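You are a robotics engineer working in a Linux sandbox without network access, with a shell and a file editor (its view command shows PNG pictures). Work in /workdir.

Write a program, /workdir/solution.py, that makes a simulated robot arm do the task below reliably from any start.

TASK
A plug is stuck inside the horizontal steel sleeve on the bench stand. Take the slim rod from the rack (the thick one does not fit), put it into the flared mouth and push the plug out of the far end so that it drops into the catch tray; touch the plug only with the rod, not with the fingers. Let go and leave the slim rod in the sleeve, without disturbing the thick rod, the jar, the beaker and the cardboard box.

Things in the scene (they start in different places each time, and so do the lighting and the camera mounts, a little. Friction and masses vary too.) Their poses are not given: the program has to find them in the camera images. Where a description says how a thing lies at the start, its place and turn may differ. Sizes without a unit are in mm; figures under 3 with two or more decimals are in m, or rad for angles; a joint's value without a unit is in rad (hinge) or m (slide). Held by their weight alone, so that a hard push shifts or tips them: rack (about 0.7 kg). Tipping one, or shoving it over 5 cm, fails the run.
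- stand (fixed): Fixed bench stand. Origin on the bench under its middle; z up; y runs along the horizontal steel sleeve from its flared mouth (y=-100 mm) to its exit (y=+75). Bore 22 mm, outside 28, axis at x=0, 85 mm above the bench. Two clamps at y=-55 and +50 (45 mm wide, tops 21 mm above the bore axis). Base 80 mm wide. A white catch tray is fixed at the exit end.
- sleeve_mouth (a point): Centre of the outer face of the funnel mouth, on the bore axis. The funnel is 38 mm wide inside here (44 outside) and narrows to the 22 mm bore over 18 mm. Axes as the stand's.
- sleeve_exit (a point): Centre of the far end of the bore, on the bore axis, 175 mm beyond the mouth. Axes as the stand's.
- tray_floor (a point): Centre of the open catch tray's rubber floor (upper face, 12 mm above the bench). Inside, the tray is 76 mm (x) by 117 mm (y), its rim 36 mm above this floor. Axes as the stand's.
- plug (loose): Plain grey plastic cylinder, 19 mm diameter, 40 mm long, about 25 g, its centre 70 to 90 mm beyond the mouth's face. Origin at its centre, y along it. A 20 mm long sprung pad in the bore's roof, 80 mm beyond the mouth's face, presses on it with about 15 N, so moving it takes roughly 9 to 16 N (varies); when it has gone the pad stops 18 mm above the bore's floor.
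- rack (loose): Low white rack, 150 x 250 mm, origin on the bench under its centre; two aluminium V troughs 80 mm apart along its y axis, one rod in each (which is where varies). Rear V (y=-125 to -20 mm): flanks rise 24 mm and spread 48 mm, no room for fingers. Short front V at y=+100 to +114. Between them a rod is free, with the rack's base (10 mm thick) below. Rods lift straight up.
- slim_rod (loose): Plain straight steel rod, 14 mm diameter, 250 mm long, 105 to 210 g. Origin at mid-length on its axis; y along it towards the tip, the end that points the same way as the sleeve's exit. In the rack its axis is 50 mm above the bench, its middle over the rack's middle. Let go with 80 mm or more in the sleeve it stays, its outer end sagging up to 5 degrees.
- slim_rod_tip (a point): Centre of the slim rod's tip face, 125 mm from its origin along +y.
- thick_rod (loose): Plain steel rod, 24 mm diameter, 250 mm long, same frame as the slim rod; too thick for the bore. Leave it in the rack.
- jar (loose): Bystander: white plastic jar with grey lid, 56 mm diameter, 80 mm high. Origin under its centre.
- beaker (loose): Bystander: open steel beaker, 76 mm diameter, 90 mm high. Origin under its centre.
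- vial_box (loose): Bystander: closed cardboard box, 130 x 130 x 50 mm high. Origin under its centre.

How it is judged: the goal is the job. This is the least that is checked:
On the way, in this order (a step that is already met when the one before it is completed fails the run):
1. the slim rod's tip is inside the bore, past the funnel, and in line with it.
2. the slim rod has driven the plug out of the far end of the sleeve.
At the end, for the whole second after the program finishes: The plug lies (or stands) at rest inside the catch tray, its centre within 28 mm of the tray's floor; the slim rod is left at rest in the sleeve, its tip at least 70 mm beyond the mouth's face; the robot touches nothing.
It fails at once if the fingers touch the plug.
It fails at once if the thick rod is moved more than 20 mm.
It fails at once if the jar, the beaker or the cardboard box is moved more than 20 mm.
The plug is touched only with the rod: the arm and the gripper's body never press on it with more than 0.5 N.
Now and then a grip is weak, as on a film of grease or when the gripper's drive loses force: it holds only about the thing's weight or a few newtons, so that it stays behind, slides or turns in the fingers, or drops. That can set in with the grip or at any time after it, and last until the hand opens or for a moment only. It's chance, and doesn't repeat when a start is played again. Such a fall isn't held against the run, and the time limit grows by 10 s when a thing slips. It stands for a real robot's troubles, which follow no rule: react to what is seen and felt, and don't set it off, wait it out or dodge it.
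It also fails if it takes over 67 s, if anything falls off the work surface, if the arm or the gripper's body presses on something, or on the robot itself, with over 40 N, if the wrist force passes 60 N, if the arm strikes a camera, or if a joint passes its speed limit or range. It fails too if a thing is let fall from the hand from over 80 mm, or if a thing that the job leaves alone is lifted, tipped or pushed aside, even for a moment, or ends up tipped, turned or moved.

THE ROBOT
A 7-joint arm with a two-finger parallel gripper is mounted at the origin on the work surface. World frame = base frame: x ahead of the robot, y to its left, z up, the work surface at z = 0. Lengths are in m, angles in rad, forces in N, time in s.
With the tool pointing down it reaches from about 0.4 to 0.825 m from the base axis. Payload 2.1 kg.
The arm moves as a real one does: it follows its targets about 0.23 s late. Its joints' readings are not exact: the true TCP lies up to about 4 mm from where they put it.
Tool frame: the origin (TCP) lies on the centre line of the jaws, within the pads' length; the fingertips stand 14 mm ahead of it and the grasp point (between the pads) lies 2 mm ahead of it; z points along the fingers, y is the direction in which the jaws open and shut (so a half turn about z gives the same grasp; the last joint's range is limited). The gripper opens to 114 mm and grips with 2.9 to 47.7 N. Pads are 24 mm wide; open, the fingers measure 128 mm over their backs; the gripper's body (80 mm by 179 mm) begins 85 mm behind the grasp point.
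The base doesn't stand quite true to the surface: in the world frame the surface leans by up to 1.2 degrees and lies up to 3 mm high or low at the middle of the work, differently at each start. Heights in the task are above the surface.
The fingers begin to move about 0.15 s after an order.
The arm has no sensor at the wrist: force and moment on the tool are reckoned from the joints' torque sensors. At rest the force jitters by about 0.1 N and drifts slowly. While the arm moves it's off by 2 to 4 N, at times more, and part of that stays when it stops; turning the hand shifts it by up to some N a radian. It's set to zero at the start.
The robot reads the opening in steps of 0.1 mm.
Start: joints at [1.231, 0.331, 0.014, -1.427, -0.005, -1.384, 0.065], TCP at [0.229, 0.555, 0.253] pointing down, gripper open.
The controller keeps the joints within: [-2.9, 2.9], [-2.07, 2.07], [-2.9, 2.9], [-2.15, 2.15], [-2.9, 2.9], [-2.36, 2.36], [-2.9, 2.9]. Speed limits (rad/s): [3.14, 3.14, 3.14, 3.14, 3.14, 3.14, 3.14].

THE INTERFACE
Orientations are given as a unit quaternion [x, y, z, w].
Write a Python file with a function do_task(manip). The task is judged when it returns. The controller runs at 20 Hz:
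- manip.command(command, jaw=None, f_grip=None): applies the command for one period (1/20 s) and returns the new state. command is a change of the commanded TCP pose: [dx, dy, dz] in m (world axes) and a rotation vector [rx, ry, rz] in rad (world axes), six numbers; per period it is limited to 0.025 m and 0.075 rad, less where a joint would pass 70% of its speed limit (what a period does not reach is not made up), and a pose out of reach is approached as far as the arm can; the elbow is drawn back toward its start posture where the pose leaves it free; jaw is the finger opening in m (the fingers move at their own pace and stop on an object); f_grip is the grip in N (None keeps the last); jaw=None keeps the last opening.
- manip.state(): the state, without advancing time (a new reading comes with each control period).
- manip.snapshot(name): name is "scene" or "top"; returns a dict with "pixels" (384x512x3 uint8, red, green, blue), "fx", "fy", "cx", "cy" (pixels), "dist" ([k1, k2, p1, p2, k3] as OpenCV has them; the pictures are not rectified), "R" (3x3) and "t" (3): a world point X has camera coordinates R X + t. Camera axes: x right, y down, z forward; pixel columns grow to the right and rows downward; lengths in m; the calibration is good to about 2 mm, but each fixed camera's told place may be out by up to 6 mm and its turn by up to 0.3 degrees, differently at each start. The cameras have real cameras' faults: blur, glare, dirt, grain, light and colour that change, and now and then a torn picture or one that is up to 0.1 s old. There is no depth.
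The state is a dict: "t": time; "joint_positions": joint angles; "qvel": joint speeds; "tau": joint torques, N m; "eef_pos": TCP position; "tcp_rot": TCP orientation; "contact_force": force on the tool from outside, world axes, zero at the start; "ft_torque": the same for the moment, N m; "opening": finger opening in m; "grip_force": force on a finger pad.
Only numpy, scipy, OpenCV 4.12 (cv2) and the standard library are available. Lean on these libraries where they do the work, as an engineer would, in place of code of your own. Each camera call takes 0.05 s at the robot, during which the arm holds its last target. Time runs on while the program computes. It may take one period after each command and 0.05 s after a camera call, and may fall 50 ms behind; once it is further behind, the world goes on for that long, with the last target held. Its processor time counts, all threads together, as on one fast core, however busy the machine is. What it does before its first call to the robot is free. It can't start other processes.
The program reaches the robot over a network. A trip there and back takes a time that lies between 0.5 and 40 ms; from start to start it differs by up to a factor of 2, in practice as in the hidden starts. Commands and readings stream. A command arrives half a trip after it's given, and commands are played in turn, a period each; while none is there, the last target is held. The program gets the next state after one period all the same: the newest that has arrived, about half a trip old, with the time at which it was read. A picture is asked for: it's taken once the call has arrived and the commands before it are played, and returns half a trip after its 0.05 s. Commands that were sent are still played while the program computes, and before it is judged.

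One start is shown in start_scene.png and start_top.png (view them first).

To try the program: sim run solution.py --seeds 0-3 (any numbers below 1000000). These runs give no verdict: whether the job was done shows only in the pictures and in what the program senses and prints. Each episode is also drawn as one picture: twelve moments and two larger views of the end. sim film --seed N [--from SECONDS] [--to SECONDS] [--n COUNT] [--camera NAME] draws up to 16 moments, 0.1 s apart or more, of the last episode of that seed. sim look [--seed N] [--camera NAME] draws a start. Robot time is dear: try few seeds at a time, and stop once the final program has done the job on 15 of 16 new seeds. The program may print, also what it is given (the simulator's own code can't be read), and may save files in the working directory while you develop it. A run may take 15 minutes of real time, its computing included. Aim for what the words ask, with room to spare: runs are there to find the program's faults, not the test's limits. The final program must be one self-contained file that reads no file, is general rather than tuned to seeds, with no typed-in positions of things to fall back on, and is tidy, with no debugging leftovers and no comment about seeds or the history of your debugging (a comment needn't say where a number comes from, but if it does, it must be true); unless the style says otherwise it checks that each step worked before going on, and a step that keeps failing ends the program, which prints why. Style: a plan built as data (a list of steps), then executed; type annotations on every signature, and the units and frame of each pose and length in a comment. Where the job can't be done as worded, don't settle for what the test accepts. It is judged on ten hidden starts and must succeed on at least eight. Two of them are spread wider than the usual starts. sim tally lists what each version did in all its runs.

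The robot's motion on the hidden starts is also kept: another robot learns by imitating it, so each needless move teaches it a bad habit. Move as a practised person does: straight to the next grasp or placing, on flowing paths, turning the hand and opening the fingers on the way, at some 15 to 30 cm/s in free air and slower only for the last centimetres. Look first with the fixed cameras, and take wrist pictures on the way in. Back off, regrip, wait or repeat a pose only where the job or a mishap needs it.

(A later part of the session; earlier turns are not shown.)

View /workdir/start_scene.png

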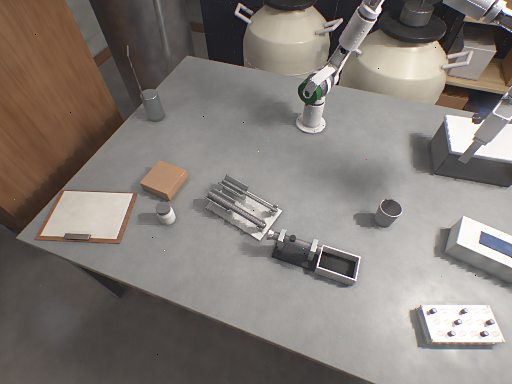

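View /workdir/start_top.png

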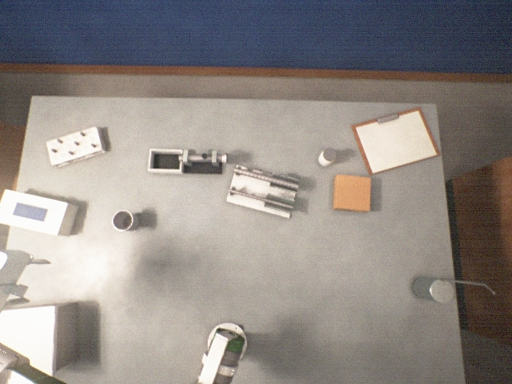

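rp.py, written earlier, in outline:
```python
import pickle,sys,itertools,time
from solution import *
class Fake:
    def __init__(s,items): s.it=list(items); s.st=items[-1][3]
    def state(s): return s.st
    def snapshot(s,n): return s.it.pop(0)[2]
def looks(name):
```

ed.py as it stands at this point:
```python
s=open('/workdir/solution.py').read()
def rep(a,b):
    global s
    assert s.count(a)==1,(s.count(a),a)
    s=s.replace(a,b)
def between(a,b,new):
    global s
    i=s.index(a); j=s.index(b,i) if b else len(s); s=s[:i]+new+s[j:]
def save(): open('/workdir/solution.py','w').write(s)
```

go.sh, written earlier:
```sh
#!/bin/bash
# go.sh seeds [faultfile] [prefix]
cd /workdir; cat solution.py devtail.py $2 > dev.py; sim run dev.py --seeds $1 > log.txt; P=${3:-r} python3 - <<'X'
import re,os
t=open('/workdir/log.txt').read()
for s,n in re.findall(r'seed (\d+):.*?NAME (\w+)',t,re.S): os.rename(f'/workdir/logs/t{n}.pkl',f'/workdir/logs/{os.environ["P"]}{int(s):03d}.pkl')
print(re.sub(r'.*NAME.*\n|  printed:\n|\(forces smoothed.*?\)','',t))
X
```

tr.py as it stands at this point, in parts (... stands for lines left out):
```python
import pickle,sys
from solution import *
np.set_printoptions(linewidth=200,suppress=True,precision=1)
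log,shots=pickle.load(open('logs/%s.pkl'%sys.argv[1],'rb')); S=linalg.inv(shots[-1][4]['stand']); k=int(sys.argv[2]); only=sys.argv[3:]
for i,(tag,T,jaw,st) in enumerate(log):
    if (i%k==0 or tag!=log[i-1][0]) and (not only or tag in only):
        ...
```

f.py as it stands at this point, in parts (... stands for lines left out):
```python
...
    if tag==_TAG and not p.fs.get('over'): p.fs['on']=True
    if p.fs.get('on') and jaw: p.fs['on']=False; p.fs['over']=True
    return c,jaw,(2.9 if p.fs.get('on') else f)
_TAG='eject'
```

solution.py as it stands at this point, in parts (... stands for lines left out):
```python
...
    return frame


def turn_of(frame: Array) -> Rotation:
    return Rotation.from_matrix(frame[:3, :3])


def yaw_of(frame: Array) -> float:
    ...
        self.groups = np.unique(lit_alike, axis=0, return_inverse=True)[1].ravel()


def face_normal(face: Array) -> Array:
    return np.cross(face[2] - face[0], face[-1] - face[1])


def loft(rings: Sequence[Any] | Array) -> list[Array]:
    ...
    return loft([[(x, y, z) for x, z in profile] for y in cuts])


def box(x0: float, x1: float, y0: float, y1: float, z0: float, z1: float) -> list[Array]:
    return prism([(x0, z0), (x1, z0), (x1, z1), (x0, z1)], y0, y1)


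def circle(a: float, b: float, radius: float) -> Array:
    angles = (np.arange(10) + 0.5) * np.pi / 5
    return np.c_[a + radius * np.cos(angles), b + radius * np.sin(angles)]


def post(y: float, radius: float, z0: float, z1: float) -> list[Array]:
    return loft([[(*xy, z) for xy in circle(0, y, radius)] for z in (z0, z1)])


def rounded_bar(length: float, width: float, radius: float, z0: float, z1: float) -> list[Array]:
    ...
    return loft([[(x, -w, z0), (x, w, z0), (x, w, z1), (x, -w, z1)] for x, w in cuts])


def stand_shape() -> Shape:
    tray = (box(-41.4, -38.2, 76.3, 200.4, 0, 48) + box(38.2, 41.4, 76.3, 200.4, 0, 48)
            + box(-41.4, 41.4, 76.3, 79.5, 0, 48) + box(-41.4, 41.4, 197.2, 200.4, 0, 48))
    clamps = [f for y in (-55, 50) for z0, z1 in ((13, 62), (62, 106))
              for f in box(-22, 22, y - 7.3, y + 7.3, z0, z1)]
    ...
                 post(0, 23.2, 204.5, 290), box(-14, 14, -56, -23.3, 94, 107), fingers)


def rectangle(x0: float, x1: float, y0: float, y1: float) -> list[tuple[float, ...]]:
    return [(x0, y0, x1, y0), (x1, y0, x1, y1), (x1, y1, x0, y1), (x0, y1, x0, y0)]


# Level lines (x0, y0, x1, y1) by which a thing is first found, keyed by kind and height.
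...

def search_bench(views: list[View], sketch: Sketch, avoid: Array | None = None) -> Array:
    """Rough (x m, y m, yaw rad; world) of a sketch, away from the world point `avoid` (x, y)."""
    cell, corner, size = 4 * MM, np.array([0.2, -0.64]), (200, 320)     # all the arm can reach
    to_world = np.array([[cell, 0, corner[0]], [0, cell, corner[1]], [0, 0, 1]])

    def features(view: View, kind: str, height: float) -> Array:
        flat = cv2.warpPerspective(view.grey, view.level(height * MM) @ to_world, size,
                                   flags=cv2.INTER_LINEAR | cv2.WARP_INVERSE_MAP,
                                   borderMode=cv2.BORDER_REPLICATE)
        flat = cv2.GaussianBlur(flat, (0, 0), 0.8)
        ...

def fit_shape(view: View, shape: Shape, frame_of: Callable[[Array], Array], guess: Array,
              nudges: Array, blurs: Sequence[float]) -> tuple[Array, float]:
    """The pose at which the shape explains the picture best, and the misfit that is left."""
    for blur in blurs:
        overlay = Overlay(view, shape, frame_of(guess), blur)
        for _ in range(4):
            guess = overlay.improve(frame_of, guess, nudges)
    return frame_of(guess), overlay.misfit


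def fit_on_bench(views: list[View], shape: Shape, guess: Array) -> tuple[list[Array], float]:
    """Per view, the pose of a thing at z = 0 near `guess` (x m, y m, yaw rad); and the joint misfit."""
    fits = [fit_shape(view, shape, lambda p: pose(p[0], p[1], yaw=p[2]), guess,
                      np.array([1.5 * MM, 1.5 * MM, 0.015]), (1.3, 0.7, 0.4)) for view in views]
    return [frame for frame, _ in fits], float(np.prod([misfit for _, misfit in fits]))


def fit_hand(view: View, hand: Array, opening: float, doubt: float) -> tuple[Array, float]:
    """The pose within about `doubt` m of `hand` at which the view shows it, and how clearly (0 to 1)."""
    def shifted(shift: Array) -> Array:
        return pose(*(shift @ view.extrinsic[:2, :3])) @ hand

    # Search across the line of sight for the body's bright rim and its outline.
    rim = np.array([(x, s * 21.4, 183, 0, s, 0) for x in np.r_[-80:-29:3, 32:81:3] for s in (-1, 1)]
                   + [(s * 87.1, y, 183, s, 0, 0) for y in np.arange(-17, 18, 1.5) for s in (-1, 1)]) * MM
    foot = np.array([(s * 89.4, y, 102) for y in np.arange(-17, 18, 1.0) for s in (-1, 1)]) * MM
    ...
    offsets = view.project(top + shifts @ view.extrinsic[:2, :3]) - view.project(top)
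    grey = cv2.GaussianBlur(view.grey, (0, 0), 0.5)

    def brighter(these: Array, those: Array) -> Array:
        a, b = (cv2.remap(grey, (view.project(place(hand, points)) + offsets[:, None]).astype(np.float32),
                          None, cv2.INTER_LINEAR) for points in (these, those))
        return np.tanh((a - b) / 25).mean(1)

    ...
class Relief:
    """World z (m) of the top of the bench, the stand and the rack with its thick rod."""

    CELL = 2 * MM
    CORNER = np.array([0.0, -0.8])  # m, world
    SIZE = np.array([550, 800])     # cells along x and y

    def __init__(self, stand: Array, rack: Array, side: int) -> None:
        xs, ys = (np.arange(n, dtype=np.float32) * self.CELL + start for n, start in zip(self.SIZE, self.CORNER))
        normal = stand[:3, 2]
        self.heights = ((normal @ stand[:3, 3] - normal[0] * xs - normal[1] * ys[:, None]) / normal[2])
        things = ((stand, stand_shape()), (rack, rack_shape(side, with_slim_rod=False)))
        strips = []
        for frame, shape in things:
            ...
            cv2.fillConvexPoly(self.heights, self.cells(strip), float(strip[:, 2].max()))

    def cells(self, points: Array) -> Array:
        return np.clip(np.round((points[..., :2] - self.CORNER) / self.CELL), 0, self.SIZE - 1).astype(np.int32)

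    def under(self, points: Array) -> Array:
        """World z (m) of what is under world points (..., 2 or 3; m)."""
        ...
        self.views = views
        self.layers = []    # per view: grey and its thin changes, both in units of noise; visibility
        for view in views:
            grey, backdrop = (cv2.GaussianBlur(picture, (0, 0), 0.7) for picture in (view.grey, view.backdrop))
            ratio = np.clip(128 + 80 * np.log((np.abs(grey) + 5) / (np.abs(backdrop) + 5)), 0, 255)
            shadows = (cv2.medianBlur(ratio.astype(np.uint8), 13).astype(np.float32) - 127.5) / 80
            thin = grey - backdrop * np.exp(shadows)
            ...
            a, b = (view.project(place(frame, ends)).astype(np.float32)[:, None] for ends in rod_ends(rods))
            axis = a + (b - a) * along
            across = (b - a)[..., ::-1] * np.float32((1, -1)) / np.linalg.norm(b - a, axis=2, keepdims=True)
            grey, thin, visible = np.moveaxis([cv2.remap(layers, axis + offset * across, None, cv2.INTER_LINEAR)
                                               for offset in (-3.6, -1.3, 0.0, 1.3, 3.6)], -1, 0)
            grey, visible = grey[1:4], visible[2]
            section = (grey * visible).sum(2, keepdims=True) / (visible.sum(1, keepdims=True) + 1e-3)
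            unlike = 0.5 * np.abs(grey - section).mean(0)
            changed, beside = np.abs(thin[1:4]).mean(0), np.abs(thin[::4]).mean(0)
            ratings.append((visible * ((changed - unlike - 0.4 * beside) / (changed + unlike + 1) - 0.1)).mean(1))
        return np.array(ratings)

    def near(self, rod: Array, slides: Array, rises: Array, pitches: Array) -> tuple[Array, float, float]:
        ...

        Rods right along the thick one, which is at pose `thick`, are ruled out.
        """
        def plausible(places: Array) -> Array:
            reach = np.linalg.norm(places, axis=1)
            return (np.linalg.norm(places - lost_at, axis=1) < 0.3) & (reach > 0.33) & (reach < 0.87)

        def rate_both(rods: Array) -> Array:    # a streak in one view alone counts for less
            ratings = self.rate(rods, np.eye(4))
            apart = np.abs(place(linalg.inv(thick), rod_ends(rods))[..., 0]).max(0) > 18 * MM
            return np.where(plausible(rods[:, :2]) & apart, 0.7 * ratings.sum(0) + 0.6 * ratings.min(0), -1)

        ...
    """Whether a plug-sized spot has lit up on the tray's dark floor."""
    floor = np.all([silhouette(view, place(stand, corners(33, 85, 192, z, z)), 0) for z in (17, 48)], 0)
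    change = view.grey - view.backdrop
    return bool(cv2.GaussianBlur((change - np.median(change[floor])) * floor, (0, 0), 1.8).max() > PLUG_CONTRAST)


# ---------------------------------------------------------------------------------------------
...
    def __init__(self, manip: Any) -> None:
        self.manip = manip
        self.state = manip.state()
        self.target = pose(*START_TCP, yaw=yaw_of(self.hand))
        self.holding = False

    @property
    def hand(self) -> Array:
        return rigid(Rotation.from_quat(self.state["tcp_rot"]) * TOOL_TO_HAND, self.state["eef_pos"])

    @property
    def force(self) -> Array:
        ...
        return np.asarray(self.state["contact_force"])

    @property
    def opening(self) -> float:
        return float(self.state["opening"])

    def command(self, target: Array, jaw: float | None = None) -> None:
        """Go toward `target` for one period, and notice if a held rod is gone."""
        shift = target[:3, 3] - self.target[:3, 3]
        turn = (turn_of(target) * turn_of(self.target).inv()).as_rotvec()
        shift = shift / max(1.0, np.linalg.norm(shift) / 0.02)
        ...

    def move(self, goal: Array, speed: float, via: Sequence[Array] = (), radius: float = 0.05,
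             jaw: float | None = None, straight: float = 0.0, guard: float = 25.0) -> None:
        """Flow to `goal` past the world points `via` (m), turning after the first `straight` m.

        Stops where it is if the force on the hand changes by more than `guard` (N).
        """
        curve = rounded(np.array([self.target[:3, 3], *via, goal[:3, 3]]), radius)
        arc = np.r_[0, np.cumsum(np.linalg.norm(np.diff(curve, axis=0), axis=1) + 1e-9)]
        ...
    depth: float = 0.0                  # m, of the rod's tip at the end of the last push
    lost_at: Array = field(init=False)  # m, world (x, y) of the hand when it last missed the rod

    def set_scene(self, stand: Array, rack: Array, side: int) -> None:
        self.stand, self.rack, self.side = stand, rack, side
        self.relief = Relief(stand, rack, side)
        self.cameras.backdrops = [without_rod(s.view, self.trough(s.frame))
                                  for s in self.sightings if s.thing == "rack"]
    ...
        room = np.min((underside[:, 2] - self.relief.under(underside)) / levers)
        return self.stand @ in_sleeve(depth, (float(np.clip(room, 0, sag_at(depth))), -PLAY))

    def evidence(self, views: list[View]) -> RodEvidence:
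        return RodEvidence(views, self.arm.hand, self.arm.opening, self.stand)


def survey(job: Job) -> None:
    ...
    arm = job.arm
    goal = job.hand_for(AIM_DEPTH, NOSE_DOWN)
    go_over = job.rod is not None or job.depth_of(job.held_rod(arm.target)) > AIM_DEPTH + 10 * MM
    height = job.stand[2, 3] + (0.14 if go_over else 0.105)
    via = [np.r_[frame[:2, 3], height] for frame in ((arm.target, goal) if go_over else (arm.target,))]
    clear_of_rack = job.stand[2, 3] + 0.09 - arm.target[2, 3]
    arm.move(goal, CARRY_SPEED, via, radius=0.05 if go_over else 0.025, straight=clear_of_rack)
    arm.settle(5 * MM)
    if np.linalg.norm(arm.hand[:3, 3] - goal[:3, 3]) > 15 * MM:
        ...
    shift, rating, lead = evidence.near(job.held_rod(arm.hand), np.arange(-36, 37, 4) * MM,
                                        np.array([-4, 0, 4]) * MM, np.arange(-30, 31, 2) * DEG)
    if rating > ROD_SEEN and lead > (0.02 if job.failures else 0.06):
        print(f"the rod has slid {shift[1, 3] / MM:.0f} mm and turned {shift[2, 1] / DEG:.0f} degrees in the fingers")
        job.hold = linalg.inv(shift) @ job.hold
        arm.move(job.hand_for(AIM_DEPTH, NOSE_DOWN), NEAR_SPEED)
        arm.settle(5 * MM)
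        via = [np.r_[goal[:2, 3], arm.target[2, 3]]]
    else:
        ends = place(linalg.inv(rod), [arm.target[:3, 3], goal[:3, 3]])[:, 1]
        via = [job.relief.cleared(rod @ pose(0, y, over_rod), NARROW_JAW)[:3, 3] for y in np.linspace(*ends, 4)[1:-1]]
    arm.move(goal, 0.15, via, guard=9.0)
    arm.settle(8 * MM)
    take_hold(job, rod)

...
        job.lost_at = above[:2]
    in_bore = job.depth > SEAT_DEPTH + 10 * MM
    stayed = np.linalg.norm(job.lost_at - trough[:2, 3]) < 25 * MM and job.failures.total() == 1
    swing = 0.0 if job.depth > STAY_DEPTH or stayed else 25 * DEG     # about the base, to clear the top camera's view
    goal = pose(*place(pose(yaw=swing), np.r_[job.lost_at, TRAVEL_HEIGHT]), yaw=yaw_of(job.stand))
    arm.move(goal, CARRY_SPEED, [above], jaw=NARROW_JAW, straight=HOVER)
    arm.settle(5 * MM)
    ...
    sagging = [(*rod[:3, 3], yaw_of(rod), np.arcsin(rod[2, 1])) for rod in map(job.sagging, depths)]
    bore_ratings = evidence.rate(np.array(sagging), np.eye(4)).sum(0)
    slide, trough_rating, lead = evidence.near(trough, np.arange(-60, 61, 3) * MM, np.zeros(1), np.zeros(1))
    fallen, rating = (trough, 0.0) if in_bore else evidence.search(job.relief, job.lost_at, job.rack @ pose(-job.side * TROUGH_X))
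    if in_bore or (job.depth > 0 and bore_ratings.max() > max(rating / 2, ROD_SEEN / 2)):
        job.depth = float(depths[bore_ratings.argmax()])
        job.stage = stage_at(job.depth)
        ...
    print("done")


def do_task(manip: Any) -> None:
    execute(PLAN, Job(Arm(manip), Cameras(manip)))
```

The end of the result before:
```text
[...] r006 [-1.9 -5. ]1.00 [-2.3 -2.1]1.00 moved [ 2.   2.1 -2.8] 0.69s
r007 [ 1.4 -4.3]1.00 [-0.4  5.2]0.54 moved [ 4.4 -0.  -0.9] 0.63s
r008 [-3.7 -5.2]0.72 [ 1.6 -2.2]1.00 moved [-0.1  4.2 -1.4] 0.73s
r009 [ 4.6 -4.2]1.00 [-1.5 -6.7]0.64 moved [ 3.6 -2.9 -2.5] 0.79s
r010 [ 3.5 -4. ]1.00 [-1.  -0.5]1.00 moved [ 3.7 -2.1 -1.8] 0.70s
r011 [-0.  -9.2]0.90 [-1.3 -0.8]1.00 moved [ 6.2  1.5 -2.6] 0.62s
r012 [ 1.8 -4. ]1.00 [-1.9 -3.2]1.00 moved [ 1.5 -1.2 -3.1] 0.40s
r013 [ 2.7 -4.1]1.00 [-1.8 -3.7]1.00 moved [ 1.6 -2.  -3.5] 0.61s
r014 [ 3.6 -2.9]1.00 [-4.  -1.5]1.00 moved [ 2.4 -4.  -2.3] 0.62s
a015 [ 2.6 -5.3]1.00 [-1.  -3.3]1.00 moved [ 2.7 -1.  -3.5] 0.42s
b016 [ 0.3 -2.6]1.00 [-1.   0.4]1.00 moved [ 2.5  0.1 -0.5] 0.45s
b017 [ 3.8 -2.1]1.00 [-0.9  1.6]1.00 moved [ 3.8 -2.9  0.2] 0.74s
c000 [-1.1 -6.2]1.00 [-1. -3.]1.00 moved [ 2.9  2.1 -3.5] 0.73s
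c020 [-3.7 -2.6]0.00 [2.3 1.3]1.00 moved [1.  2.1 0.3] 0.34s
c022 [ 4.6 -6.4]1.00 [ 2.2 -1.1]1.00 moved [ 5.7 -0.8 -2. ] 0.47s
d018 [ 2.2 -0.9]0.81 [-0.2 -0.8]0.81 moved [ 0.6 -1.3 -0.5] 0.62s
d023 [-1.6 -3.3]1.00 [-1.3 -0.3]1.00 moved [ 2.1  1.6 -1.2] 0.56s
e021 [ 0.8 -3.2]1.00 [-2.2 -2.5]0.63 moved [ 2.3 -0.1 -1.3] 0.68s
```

```bash
cd /workdir && export OMP_NUM_THREADS=1 OPENBLAS_NUM_THREADS=1; cat off.py; cat > lay.py <<'X'
from rp import *
from multiprocessing import Pool
import glob
def one(name):
    log,shots=pickle.load(open('logs/%s.pkl'%name,'rb'))
    g=[s for s in shots if s[0]=='survey']; c=Cameras(Fake(g)); c.corrections=shots[-1][5]; v=c.look(3)[0]
    im=np.dstack([v.grey]*3).clip(0,255).astype(np.uint8).copy()
    for tag,T,jaw,st in log[::3]:
        if tag in('carry','seat'):
            p=v.project(place(T,[(0,-.128,-.005),(0,.122,-.005)])).round().astype(int); cv2.line(im,p[0],p[1],(0,0,255),1)
    return cv2.putText(im[:300,56:456].copy(),name,(5,15),0,.5,(0,255,0))
r=[one(n) for n in sys.argv[1:]]
cv2.imwrite('v.png',np.vstack([np.hstack(r[i:i+4]) for i in range(0,len(r),4)]))
X
python3 lay.py r005 r006 r007 r008 r009 r010 r011 r012 r013 r014 d018 d023 e021 c020 c000 b017
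```

View /workdir/v.png

```text
import pickle,glob,time,sys
from solution import *
import solution
np.set_printoptions(linewidth=200,suppress=True,precision=1)
class Fake:
    def __init__(s,st,sh): s.st=st; s.sh={k:list(v) for k,v in sh.items()}
    def state(s): return s.st
    def snapshot(s,n): return s.sh[n].pop(0)
D=[]
for f in sorted(glob.glob('data/s*.pkl')):
    m=Fake(*pickle.load(open(f,'rb'))); job=Job(Arm(m),Cameras(m)); t=time.time()
    survey(job); t=time.time()-t
    P=np.array([[*s.frame[:2,3]*1e3,yaw_of(s.frame)/DEG] for s in job.sightings]); d=np.r_[P[0]-P[1],P[2]-P[3]]; D.append(d)
    print(f[-7:-4],'%.2f'%t,P[0],P[2],job.side,d[:3],d[3:],job.stand[2,3].round(4))
D=np.array(D); print(D.mean(0),D.std(0),(D[:,:2]-D[:,3:5]).mean(0),(D[:,:2]-D[:,3:5]).std(0))
```

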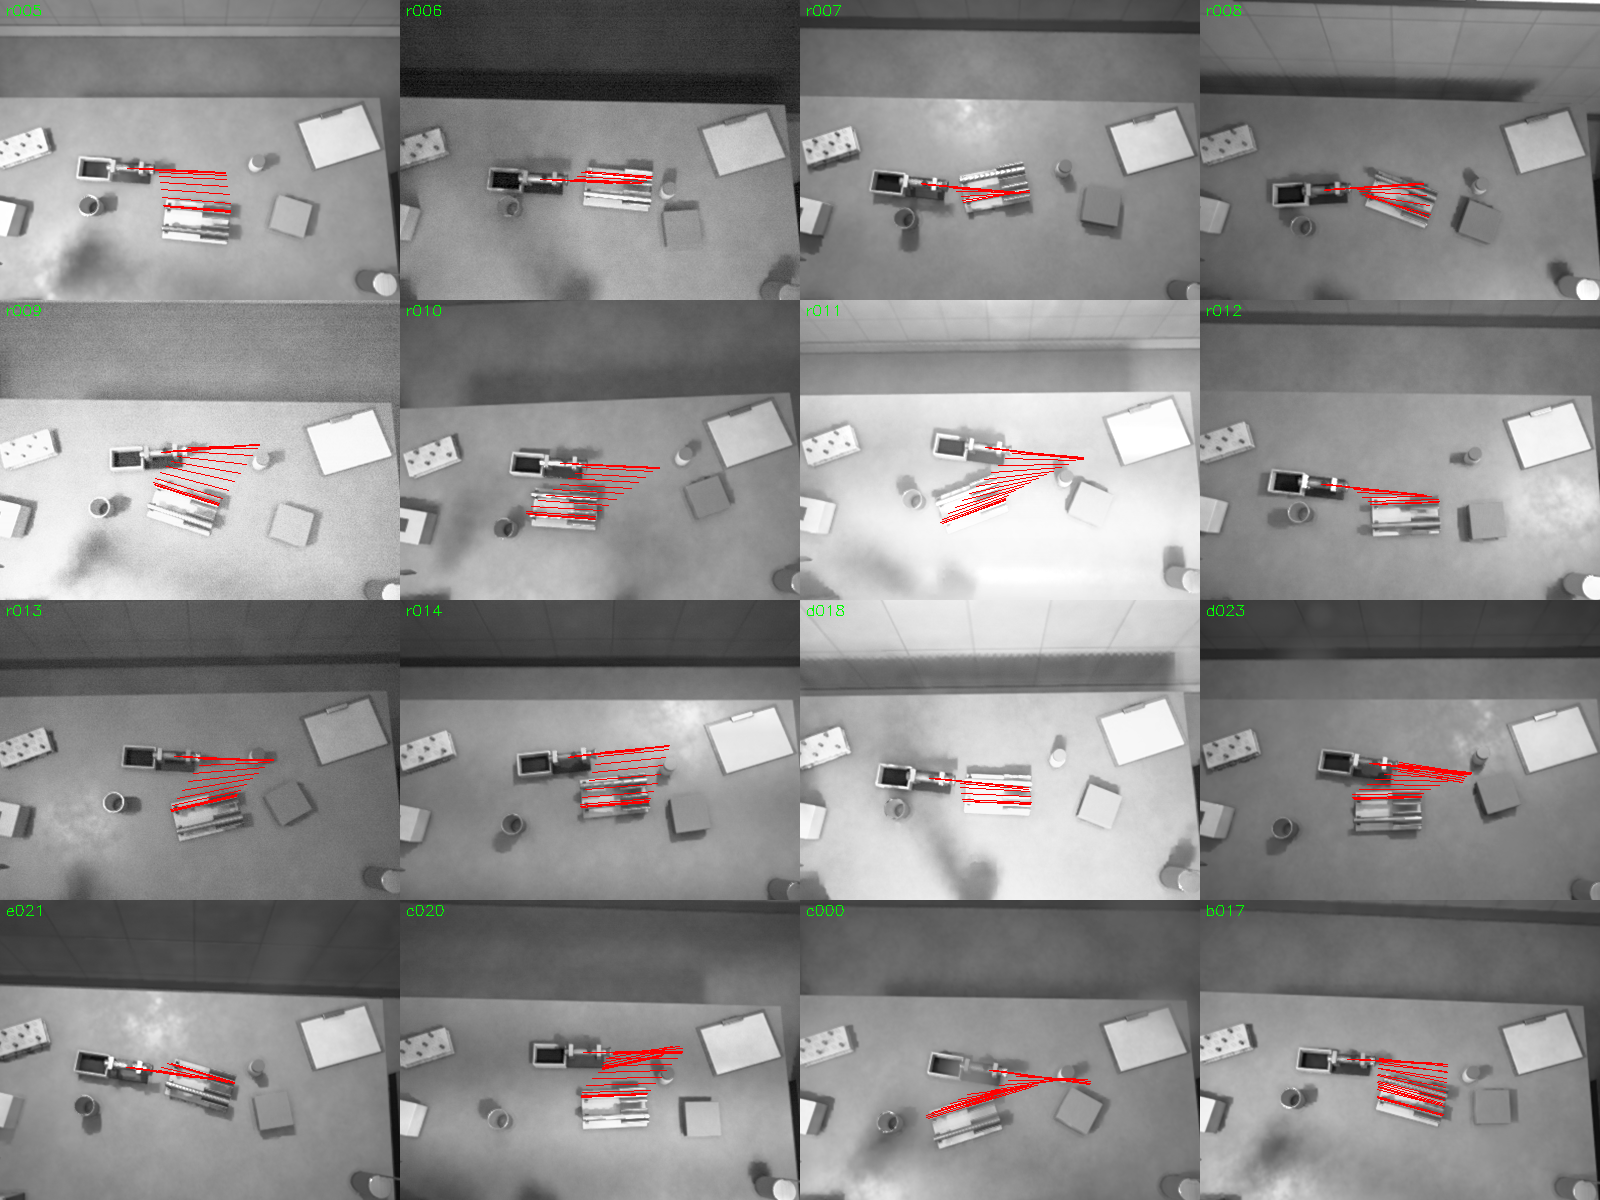

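```bash
cd /workdir && cat > lint.py <<'X'
import ast,re
s=open('solution.py').read(); t=ast.parse(s)
for n in ast.walk(t):
    if isinstance(n,ast.FunctionDef):
        if n.returns is None or any(a.annotation is None and a.arg!='self' for a in n.args.args+([n.args.vararg] if n.args.vararg else [])): print('unannotated',n.name)
        if not ast.get_docstring(n): print('nodoc',n.name,n.lineno)
from collections import Counter
c=Counter(re.findall(r'[A-Za-z_]\w*',s))
for n in ast.walk(t):
    nm=n.id if isinstance(n,ast.Name) and isinstance(n.ctx,ast.Store) else getattr(n,'name',None)
    if nm and c[nm]==1: print('once',nm)
for i,l in enumerate(s.split('\n'),1):
    if len(l)>110: print(i,len(l),l.strip()[:70])
X
python3 lint.py; python3 - <<'X'
import pickle,glob,numpy as np
for f in sorted(glob.glob('/workdir/data/s*.pkl'))[:24:2]:
    st,_=pickle.load(open(f,'rb')); print(np.round(np.array(st['eef_pos'])*1e3-[229,555,253],2),np.round(st['tcp_rot'],4))
X
```

```text
nodoc turn_of 119
nodoc face_normal 175
nodoc box 194
nodoc circle 198
nodoc post 203
nodoc stand_shape 215
nodoc rectangle 250
nodoc do_task 1245
nodoc __init__ 97
nodoc __init__ 161
nodoc __init__ 307
nodoc features 339
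nodoc __init__ 379
nodoc shifted 477
nodoc brighter 492
nodoc unpack 531
nodoc errors 537
nodoc __init__ 556
nodoc cells 573
nodoc __init__ 650
nodoc __init__ 763
nodoc hand 770
nodoc opening 779
nodoc set_scene 866
nodoc evidence 899
nodoc cut 398
nodoc plausible 695
nodoc rate_both 699
once do_task
once annotations
once numpy
557 113 xs, ys = (np.arange(n, dtype=np.float32) * self.CELL + start for n, st
574 112 return np.clip(np.round((points[..., :2] - self.CORNER) / self.CELL), 
654 111 grey, backdrop = (cv2.GaussianBlur(picture, (0, 0), 0.7) for picture i
671 112 grey, thin, visible = np.moveaxis([cv2.remap(layers, axis + offset * a
677 114 ratings.append((visible * ((changed - unlike - 0.4 * beside) / (change
733 113 return bool(cv2.GaussianBlur((change - np.median(change[floor])) * flo
1039 118 print(f"the rod has slid {shift[1, 3] / MM:.0f} mm and turned {shift[2
1116 118 via = [job.relief.cleared(rod @ pose(0, y, over_rod), NARROW_JAW)[:3, 
1170 118 swing = 0.0 if job.depth > STAY_DEPTH or stayed else 25 * DEG     # ab
1180 130 fallen, rating = (trough, 0.0) if in_bore else evidence.search(job.rel
[-2.44  1.99 -0.61] [ 0.8302  0.5575  0.001  -0.0015]
[-3.36  0.37 -2.67] [ 0.8307  0.5567 -0.002  -0.0019]
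[-2.43  2.14 -3.1 ] [ 8.302e-01  5.575e-01 -7.000e-04 -2.000e-04]
[-3.89  2.44 -0.77] [ 8.304e-01  5.572e-01 -3.000e-04 -3.200e-03]
[-3.67  2.54 -3.25] [ 0.8303  0.5573 -0.002  -0.002 ]
[-4.41  1.01 -5.08] [ 8.305e-01  5.571e-01 -3.600e-03 -7.000e-04]
[-1.49 -0.28 -2.49] [ 8.303e-01  5.573e-01 -7.000e-04 -2.000e-04]
[-2.86  0.14 -2.64] [ 0.8305  0.557  -0.002  -0.0019]
[-2.74  2.12 -3.28] [ 0.8305  0.557  -0.002  -0.002 ]
[-2.22  1.93 -3.28] [ 0.8305  0.5571 -0.002  -0.002 ]
[-2.18  1.7  -3.28] [ 0.8303  0.5573 -0.0022 -0.0018]
[-3.77  2.33 -0.78] [ 8.302e-01  5.574e-01 -4.000e-04 -3.200e-03]
```

```bash
cd /workdir && export OMP_NUM_THREADS=1 OPENBLAS_NUM_THREADS=1; cat > e.py <<'X'
from ed import *
rep('''def turn_of(frame: Array) -> Rotation:
''','''def turn_of(frame: Array) -> Rotation:
    """The rotation part of a pose."""
''')
rep('''def face_normal(face: Array) -> Array:
''','''def face_normal(face: Array) -> Array:
    """A vector at right angles to a flat outline (n x 3), by the right-hand rule."""
''')
rep('''z0: float, z1: float) -> list[Array]:
    return prism([(x0, z0)''','''z0: float, z1: float) -> list[Array]:
    """Faces of an upright box between the given bounds."""
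    return prism([(x0, z0)''')
rep('''def circle(a: float, b: float, radius: float) -> Array:
''','''def circle(a: float, b: float, radius: float) -> Array:
    """Ten points on a circle about (a, b)."""
''')
rep('''def post(y: float, radius: float, z0: float, z1: float) -> list[Array]:
''','''def post(y: float, radius: float, z0: float, z1: float) -> list[Array]:
    """Faces of an upright cylinder at x = 0."""
''')
rep('''def stand_shape() -> Shape:
''','''def stand_shape() -> Shape:
    """The stand: base, tray floor, tray walls, clamps, sleeve and the pad's housing."""
''')
rep('''y1: float) -> list[tuple[float, ...]]:
''','''y1: float) -> list[tuple[float, ...]]:
    """The four sides of a level rectangle."""
''')
rep('''    def features(view: View, kind: str, height: float) -> Array:
''','''    def features(view: View, kind: str, height: float) -> Array:
        """Map of bright lines, or of edges by direction, taken to lie at world z = `height` mm."""
''')
rep('''    fits = [fit_shape(view, shape, lambda p: pose(p[0], p[1], yaw=p[2]), guess,
                      np.array([1.5 * MM, 1.5 * MM, 0.015]), (1.3, 0.7, 0.4)) for view in views]
''','''    def upright(spot: Array) -> Array:
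        return pose(spot[0], spot[1], yaw=spot[2])

    nudges = np.array([1.5 * MM, 1.5 * MM, 0.015])
    fits = [fit_shape(view, shape, upright, guess, nudges, (1.3, 0.7, 0.4)) for view in views]
''')
rep('''    """The pose at which the shape explains the picture best, and the misfit that is left."""
''','''    """The pose at which the shape explains the picture best, and the misfit that is left.

    `frame_of` makes a pose of parameters like `guess` (m or rad); `nudges` are steps in them
    that move the shape about half a pixel. One round is made for each of `blurs` (pixels).
    """
''')
rep('''    def shifted(shift: Array) -> Array:
''','''    def shifted(shift: Array) -> Array:
        """The hand pose moved by `shift` (m) along the camera's x and y."""
''')
rep('''    # Search across the line of sight for the body's bright rim and its outline.
''','''    # Search for the body's bright rim (points and outward steps) and its lower edge; hand frame.
''')
rep('''    def brighter(these: Array, those: Array) -> Array:
''','''    def brighter(these: Array, those: Array) -> Array:
        """Per shift, how surely `these` points (m, hand frame) are brighter than `those`."""
''')
rep('''        xs, ys = (np.arange(n, dtype=np.float32) * self.CELL + start for n, start in zip(self.SIZE, self.CORNER))
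        normal = stand[:3, 2]
        self.heights = ((normal @ stand[:3, 3] - normal[0] * xs - normal[1] * ys[:, None]) / normal[2])
''','''        xs, ys = (start + np.arange(n) * self.CELL for start, n in zip(self.CORNER, self.SIZE))
        normal = stand[:3, 2]
        self.heights = (normal @ stand[:3, 3] - normal[0] * xs - normal[1] * ys[:, None]) / normal[2]
''')
rep('''        return np.clip(np.round((points[..., :2] - self.CORNER) / self.CELL), 0, self.SIZE - 1).astype(np.int32)
''','''        """Columns and rows of the cells under world points (m)."""
        cells = np.round((points[..., :2] - self.CORNER) / self.CELL)
        return np.clip(cells, 0, self.SIZE - 1).astype(np.int32)
''')
rep('''            grey, backdrop = (cv2.GaussianBlur(picture, (0, 0), 0.7) for picture in (view.grey, view.backdrop))
''','''            grey, backdrop = (cv2.GaussianBlur(image, (0, 0), 0.7) for image in (view.grey, view.backdrop))
''')
rep('''            grey, thin, visible = np.moveaxis([cv2.remap(layers, axis + offset * across, None, cv2.INTER_LINEAR)
                                               for offset in (-3.6, -1.3, 0.0, 1.3, 3.6)], -1, 0)
''','''            lanes = [cv2.remap(layers, axis + offset * across, None, cv2.INTER_LINEAR)
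                     for offset in (-3.6, -1.3, 0.0, 1.3, 3.6)]     # pixels; the outer two miss the rod
            grey, thin, visible = np.moveaxis(lanes, -1, 0)
''')
rep('''            ratings.append((visible * ((changed - unlike - 0.4 * beside) / (changed + unlike + 1) - 0.1)).mean(1))
''','''            votes = (changed - unlike - 0.4 * beside) / (changed + unlike + 1) - 0.1
            ratings.append((visible * votes).mean(1))
''')
rep('''        def plausible(places: Array) -> Array:
''','''        def plausible(places: Array) -> Array:
            """Which world (x, y) `places` (m) are near the loss and within reach."""
''')
rep('''        def rate_both(rods: Array) -> Array:    # a streak in one view alone counts for less
''','''        def rate_both(rods: Array) -> Array:
            """Ratings over both views, in which a streak in one view alone counts for less."""
''')
rep('''    return bool(cv2.GaussianBlur((change - np.median(change[floor])) * floor, (0, 0), 1.8).max() > PLUG_CONTRAST)
''','''    spots = cv2.GaussianBlur((change - np.median(change[floor])) * floor, (0, 0), 1.8)
    return bool(spots.max() > PLUG_CONTRAST)
''')
rep('''    def hand(self) -> Array:
''','''    def hand(self) -> Array:
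        """Pose of the hand by the joints' readings."""
''')
rep('''    def opening(self) -> float:
''','''    def opening(self) -> float:
        """Gap (m) between the fingers."""
''')
rep('''        self.target = pose(*START_TCP, yaw=yaw_of(self.hand))
        self.holding = False
''','''        self.target = pose(*START_TCP, yaw=yaw_of(self.hand))   # the hand pose last commanded
        self.holding = False
''')
rep('''        """Go toward `target` for one period, and notice if a held rod is gone."""
''','''        """Go toward the pose `target` and opening `jaw` (m) for a period; notice if a held rod is gone."""
''')
rep('''        """Flow to `goal` past the world points `via` (m), turning after the first `straight` m.

        Stops where it is if the force on the hand changes by more than `guard` (N).
''','''        """Flow to the pose `goal` at up to `speed` (m/s), setting the fingers to `jaw` (m).

        The path passes the world points `via` (m), with corners rounded from `radius` (m) before
        them, and the hand turns only after the first `straight` m. It stops where it is if the
        force on the hand changes by more than `guard` (N).
''')
rep('''    def set_scene(self, stand: Array, rack: Array, side: int) -> None:
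''','''    def set_scene(self, stand: Array, rack: Array, side: int) -> None:
        """Adopt poses for stand and rack and the slim rod's side, with all that follows from them."""
''')
rep('''    def evidence(self, views: list[View]) -> RodEvidence:
''','''    def evidence(self, views: list[View]) -> RodEvidence:
        """What `views`, taken just now, show of the rod."""
''')
rep('''        print(f"the rod has slid {shift[1, 3] / MM:.0f} mm and turned {shift[2, 1] / DEG:.0f} degrees in the fingers")
''','''        print(f"the rod has slid {shift[1, 3] / MM:.0f} mm in the fingers"
              f" and turned {shift[2, 1] / DEG:.0f} degrees")
''')
rep('''        via = [job.relief.cleared(rod @ pose(0, y, over_rod), NARROW_JAW)[:3, 3] for y in np.linspace(*ends, 4)[1:-1]]
''','''        via = [job.relief.cleared(rod @ pose(0, y, over_rod), NARROW_JAW)[:3, 3]
               for y in np.linspace(*ends, 4)[1:-1]]
''')
rep('''    swing = 0.0 if job.depth > STAY_DEPTH or stayed else 25 * DEG     # about the base, to clear the top camera's view
''','''    # A rod that may be anywhere takes both cameras, so swing about the base out of the top one's view.
    swing = 0.0 if job.depth > STAY_DEPTH or stayed else 25 * DEG
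''')
rep('''    fallen, rating = (trough, 0.0) if in_bore else evidence.search(job.relief, job.lost_at, job.rack @ pose(-job.side * TROUGH_X))
''','''    thick = job.rack @ pose(-job.side * TROUGH_X)
    fallen, rating = (trough, 0.0) if in_bore else evidence.search(job.relief, job.lost_at, thick)
''')
rep('''def do_task(manip: Any) -> None:
''','''def do_task(manip: Any) -> None:
    """Do the whole job with the robot `manip`."""
''')
rep('''    height = job.stand[2, 3] + (0.14 if go_over else 0.105)
''','''    height = job.stand[2, 3] + (0.14 if go_over else 0.105)     # m, world z of the TCP
''')
rep('''    clear_of_rack = job.stand[2, 3] + 0.09 - arm.target[2, 3]
''','''    clear_of_rack = job.stand[2, 3] + 0.09 - arm.target[2, 3]   # m, to rise before turning
''')
rep('''    cell, corner, size = 4 * MM, np.array([0.2, -0.64]), (200, 320)     # all the arm can reach
''','''    cell, corner, size = 4 * MM, np.array([0.2, -0.64]), (200, 320)     # m, world: all the arm can reach
''')
rep('''    CELL = 2 * MM
    CORNER''','''    CELL = 2 * MM                   # the map's resolution
    CORNER''')
save()
X
python3 e.py; python3 lint.py; (cat f_weak.py; echo "_TAG='eject'") > f.py; ./go.sh 21 f.py e
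```

```text
nodoc __init__ 97
nodoc __init__ 162
nodoc __init__ 314
nodoc __init__ 387
nodoc upright 482
nodoc unpack 548
nodoc errors 554
nodoc __init__ 573
nodoc __init__ 669
nodoc __init__ 787
nodoc cut 406
once do_task
once annotations
once numpy
seed 21: ran (16.12 s, 1.21 s of it while the program computed)
  peaks : {'wrist_N': 8.9, 'joint_speed': 0.27}
    done
seed 21 drawn, picture: /workdir/pics/film_49_21.png
1 run
```

View /workdir/pics/film_49_21.png

```bash
cd /workdir && python3 tr.py e021 3 grasp carry aim seat regrip eject leave gauge_depth; sim tally | tail -2
```

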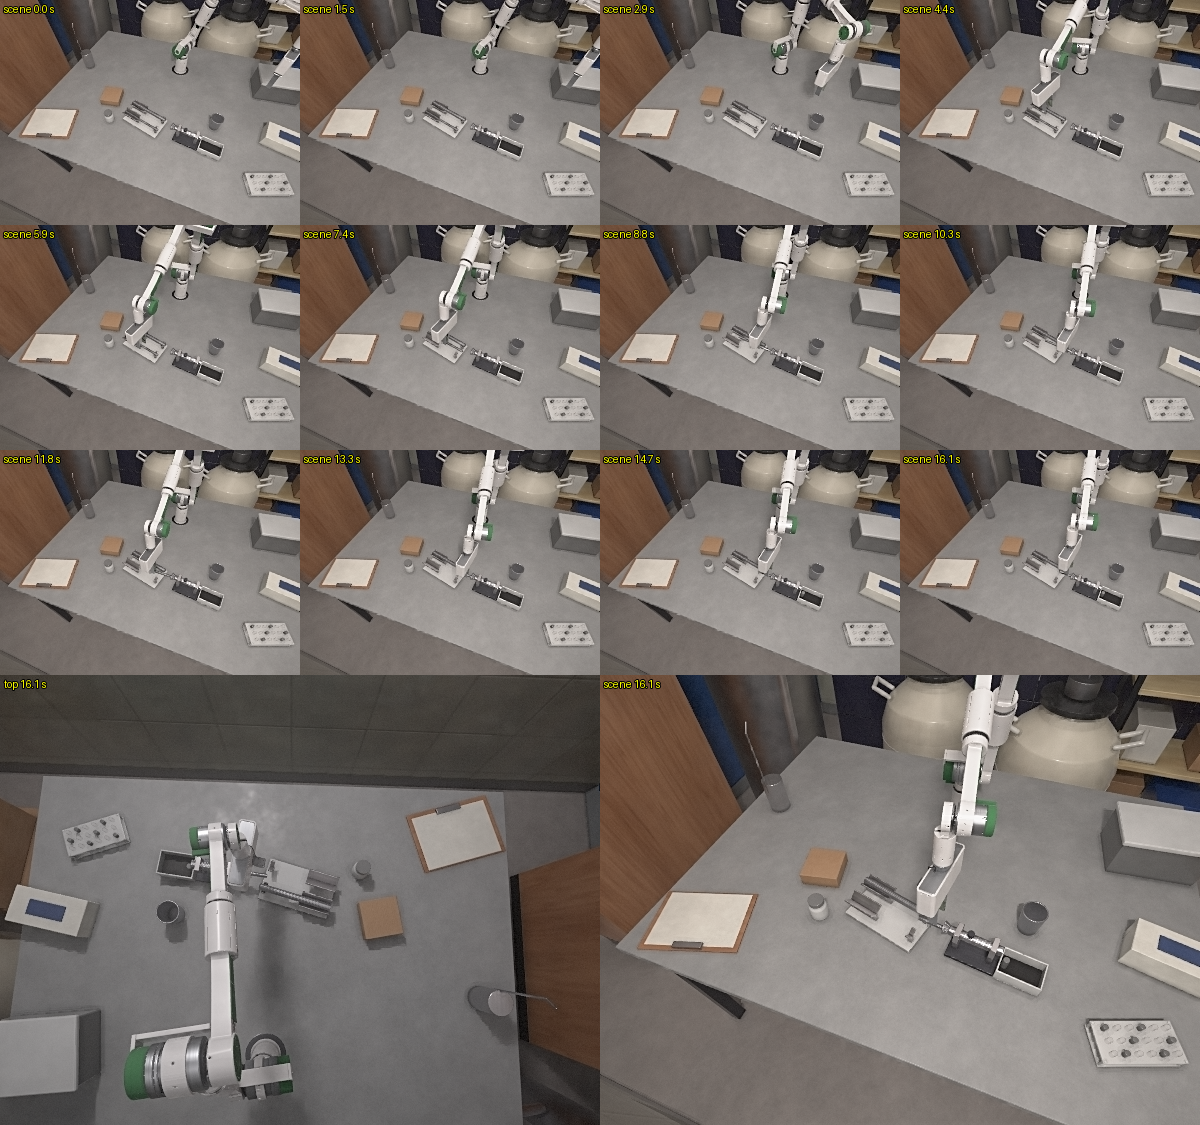

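```text
grasp     5.47 cmd [  20.7 -286.8   91.6] at [  20.  -286.9   90.4] [-8.5 -0.1  0.1] F [0.5 0.6 0.9] 44.0 0
grasp     5.57 cmd [  21.  -286.7   88.8] at [  20.1 -287.    90. ] [-8.5 -0.1  0.1] F [0.9 1.2 1.2] 44.0 0
grasp     5.72 cmd [  22.3 -286.6   74.8] at [  21.1 -287.    87.6] [-8.5 -0.  -0.1] F [0.2 1.5 1.2] 44.0 0
grasp     5.87 cmd [  22.9 -286.6   61.5] at [  22.  -286.9   76.5] [-8.5  0.  -0.1] F [1.  0.9 0.2] 44.0 0
grasp     6.02 cmd [  22.9 -286.6   55.4] at [  22.1 -286.8   64.3] [-8.5 -0.   0. ] F [0.7 0.4 1. ] 44.0 0
grasp     6.17 cmd [  22.9 -286.6   55. ] at [  22.3 -286.8   57.5] [-8.5 -0.   0. ] F [0.  0.  0.8] 44.0 0
grasp     6.32 cmd [  22.9 -286.6   55. ] at [  22.6 -286.9   55.4] [-8.5  0.  -0. ] F [-0.5 -0.6  0.2] 41.1 0
grasp     6.47 cmd [  22.9 -286.6   55. ] at [  22.4 -286.9   54.2] [-8.5 -0.   0. ] F [-0.4 -0.9 -0.1] 22.8 0
grasp     6.62 cmd [  22.9 -286.6   55. ] at [  21.5 -286.9   53.3] [-8.4 -0.1  0.2] F [-1.8  0.4  3.5] 13.1 45
carry     6.67 cmd [  22.9 -286.6   55. ] at [  21.5 -286.9   53.3] [-8.4 -0.1  0.3] F [-2.3  0.9  3.8] 13.1 45
carry     6.77 cmd [  23.  -286.6   57.7] at [  21.5 -286.9   53.4] [-8.4 -0.1  0.2] F [-2.7  0.6  2.1] 13.1 45
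carry     6.92 cmd [  23.  -286.5   72. ] at [  22.4 -286.7   56. ] [-8.7  0.  -0. ] F [ 0.7  0.5 -1.9] 13.1 45
carry     7.07 cmd [  20.9 -282.5   96.5] at [  19.4 -286.7   69.2] [-8.7 -0.   0.4] F [ 0.9 -0.3 -2.4] 13.1 45
carry     7.22 cmd [  11.4 -263.9  101.6] at [  21.  -282.9   89.6] [-8.5 -0.1 -0.4] F [ 1.3  0.2 -1.1] 13.1 45
carry     7.37 cmd [   4.5 -250.3   99.3] at [  15.3 -267.3   99.6] [-6.7 -0.6 -0.4] F [ 1.7  0.  -0.6] 13.1 45
carry     7.52 cmd [   0.7 -242.9   98.1] at [   5.2 -252.7   99.1] [-3.8 -1.7  0.1] F [ 0.   0.1 -1. ] 13.1 45
seat      7.77 cmd [   0.  -241.5   97.9] at [   0.3 -242.2   97.7] [-0.7 -2.8  0. ] F [ 1.4  0.9 -0.6] 13.1 45
seat      7.92 cmd [  -0.  -233.5   97.4] at [  -0.2 -241.8   97.4] [-0.4 -2.9  0. ] F [ 1.6  1.5 -1.1] 13.1 45
seat      8.07 cmd [   0.  -223.    96.9] at [  -0.3 -236.1   97.1] [-0.4 -3.   0. ] F [ 1.2 -0.1 -1.6] 13.1 45
seat      8.22 cmd [   0.  -212.5   96.3] at [  -0.5 -225.3   96.9] [-0.2 -3.  -0. ] F [ 0.7  0.9 -1.4] 13.1 45
seat      8.37 cmd [   0.  -202.    95.8] at [  -1.  -214.5   96.6] [-0.2 -3.  -0.1] F [ 0.4 -0.7 -1.4] 13.1 45
seat      8.52 cmd [   0.  -191.5   95.2] at [  -1.7 -204.1   95.8] [-0.1 -3.   0. ] F [ 1.6  1.2 -1.4] 13.1 45
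seat      8.67 cmd [   0.  -181.    94.7] at [  -1.2 -193.6   95. ] [ 0.2 -3.   0. ] F [ 0.8  0.3 -1.6] 13.1 45
seat      8.82 cmd [   0.  -170.6   94.1] at [  -1.2 -183.1   94.1] [ 0.1 -3.   0.1] F [ 0.2 -0.7 -0.9] 13.1 45
seat      8.97 cmd [   0.  -160.1   93.6] at [  -1.2 -172.7   93.5] [ 0.  -3.   0.1] F [-0.5  0.7 -1.7] 13.1 45
seat      9.12 cmd [   0.  -149.8   93.1] at [  -1.1 -162.2   92.9] [-0.  -3.   0.1] F [-1.3  0.4 -1.4] 13.1 45
seat      9.27 cmd [   0.  -142.1   92.7] at [  -1.2 -151.9   92.4] [-0.  -3.   0.1] F [-0.6 -0.2 -1.6] 13.1 45
seat      9.42 cmd [   0.  -137.3   92.4] at [  -0.9 -151.    92.4] [-0.1 -3.5  0.1] F [-2.6 -3.1 -0.2] 13.1 45
seat      9.57 cmd [  -0.  -132.9   92.2] at [  -1.  -150.2   92.3] [-0.4 -3.8  0.2] F [-3.5 -6.4  0.9] 13.2 45
seat      9.72 cmd [   0.  -128.9   92. ] at [  -1.1 -147.6   92.1] [-0.5 -3.9  0.2] F [-4.1 -6.6  0.6] 13.2 45
seat      9.87 cmd [  -0.  -125.1   91.8] at [  -1.1 -143.6   91.8] [-0.5 -3.9  0.2] F [-4.9 -6.6 -0.6] 13.2 45
seat      10.02 cmd [  -0.1 -121.4   91.6] at [  -1.1 -139.5   91.5] [-0.5 -3.9  0.2] F [-3.1 -5.6  0.5] 13.2 45
seat      10.17 cmd [  -0.1 -138.8   89.9] at [  -1.  -137.8   91.1] [-0.3 -3.5  0.3] F [-4.6 -2.5  0.1] 13.2 45
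seat      10.43 cmd [  -0.1 -139.    86.5] at [  -1.  -138.3   86.1] [-0.2 -0.5  0.4] F [-4.5 -1.5  0.4] 13.1 45
regrip    10.47 cmd [  -0.1 -139.    86.5] at [  -1.  -138.3   85.7] [-0.1 -0.3  0.4] F [-4.5 -2.7  0.9] 13.1 45
regrip    10.57 cmd [  -0.1 -139.    86.5] at [  -1.  -138.4   85.3] [-0.1  0.1  0.4] F [-3.8 -2.7  0.7] 13.1 45
regrip    10.72 cmd [  -0.1 -139.7   86.3] at [   2.9 -134.6   85.9] [-0.2  0.7 -0.3] F [1.5 1.2 1. ] 25.7 0
regrip    10.88 cmd [  -0.1 -149.7   83.8] at [   0.8 -136.4   86. ] [ 0.   0.7 -0.1] F [0.6 1.1 0.7] 27.9 0
regrip    11.03 cmd [  -0.  -169.7   79.7] at [   0.1 -147.    83.5] [ 0.1  1.1 -0. ] F [-0.3  1.8  0.5] 28.0 0
regrip    11.18 cmd [   0.  -190.8   77.7] at [  -0.  -166.5   80.2] [0.  1.8 0. ] F [1.1 1.4 0.3] 28.0 0
regrip    11.32 cmd [   0.  -206.3   76.5] at [   0.3 -187.7   78. ] [-0.2  2.7  0. ] F [ 1.2  2.3 -0.1] 28.0 0
regrip    11.47 cmd [   0.  -214.7   75.9] at [   0.3 -204.8   76.6] [-0.4  3.5  0. ] F [2.3 0.2 1.2] 28.0 0
regrip    11.62 cmd [   0.  -216.3   75.8] at [  -0.1 -214.2   75.8] [-0.4  4.   0. ] F [-0.1  1.4  0.4] 28.0 0
regrip    11.78 cmd [   0.  -216.3   75.8] at [  -0.  -216.5   75.5] [-0.3  4.2 -0. ] F [1.3 1.  0.2] 19.7 0
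regrip    11.93 cmd [   0.  -216.3   75.8] at [  -1.3 -216.7   75.4] [0.  4.3 0.1] F [-1.3  0.2  2.6] 13.2 44
eject     11.97 cmd [   0.  -216.3   75.8] at [  -0.5 -216.6   75.4] [-0.1  4.3 -0. ] F [-0.  -0.5  1.7] 14.5 3
eject     12.07 cmd [   0.  -211.8   76.7] at [  -0.6 -216.6   75.4] [-0.1  4.3  0. ] F [-0.4 -0.2  1.7] 14.5 3
eject     12.22 cmd [   0.  -201.5   83.8] at [  -1.2 -215.8   76.2] [-0.2  3.3  0.1] F [ 0.6  0.6 -0.2] 14.4 3
eject     12.38 cmd [   0. -191.   88.] at [  -2.8 -214.    80.3] [-0.5  1.1  0.3] F [ 0.2 -4.8 -2.8] 14.4 3
eject     12.53 cmd [   0.  -180.5   87.9] at [  -2.9 -194.9   83.8] [-0.5  0.7  0.3] F [ 0.1 -1.1  0.4] 14.3 3
eject     12.68 cmd [   0.  -170.    87.9] at [  -1.8 -179.4   86.6] [0.1 0.3 0.1] F [-1.4 -0.1  0.2] 14.3 3
eject     12.82 cmd [   0.  -159.5   87.9] at [  -0.6 -172.8   88.6] [-0.2  0.1 -0.1] F [ 0.2 -0.1 -0.5] 14.4 3
eject     12.97 cmd [   0.  -149.    87.9] at [  -0.4 -161.9   88.8] [-0.2  0.1 -0.1] F [-0.8  0.4 -1.1] 14.4 3
eject     13.12 cmd [   0.  -138.6   87.9] at [  -0.5 -151.3   88.1] [-0.2  0.  -0. ] F [ 0.2 -0.1 -0.1] 14.4 3
eject     13.28 cmd [   0.  -130.4   87.9] at [  -0.6 -140.9   87.6] [-0.1  0.   0. ] F [-1.8  0.5 -0. ] 14.4 3
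eject     13.43 cmd [   0.  -125.3   87.9] at [  -0.7 -132.3   87.5] [-0.1  0.   0. ] F [-0.1  1.3 -0.4] 14.4 3
eject     13.57 cmd [   0.  -121.6   87.9] at [  -0.8 -125.9   87.5] [-0.  0.  0.] F [ 1.2 -0.5  0.8] 14.4 3
eject     13.72 cmd [   0.  -125.    86.8] at [  -0.8 -123.2   87.4] [0. 0. 0.] F [ 1.1  0.9 -0.6] 14.4 3
leave     13.88 cmd [   0.  -125.    86.6] at [  -1.4 -123.1   87.2] [0.2 0.3 0.2] F [-2.5 -0.4  1.5] 13.2 45
leave     13.97 cmd [   0.  -125.    86.6] at [  -1.3 -123.2   87. ] [0.1 0.4 0.2] F [-3.5  0.3  1.4] 13.2 45
leave     14.12 cmd [   0.  -125.    87.3] at [   2.1 -124.7   87.1] [-0.2  0.5 -0.3] F [1.5 0.7 0.5] 27.8 0
leave     14.28 cmd [   0.  -125.    98.2] at [   0.9 -126.7   87.3] [-0.3  0.5 -0.1] F [0.9 1.2 0.3] 42.7 0
leave     14.43 cmd [   0.  -125.   119.5] at [  -1.5 -126.7   95.4] [-0.3  0.4  0.3] F [ 0.7  1.6 -0.6] 43.9 0
leave     14.57 cmd [   0. -125.  136.] at [  -0.2 -126.5  114.7] [-0.3  0.5  0.1] F [1.1 1.1 0.9] 44.0 0
leave     14.72 cmd [   0.  -125.   144.9] at [   0.1 -126.   131.3] [-0.2  0.5 -0. ] F [ 0.5  0.2 -0.6] 44.0 0
version 16, dev.py: 1 runs, on seeds 21; peak wrist force 9 N, highest fall 30 mm, largest shift of a thing to be left alone 3 mm
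The program as it stands hasn't run.
```

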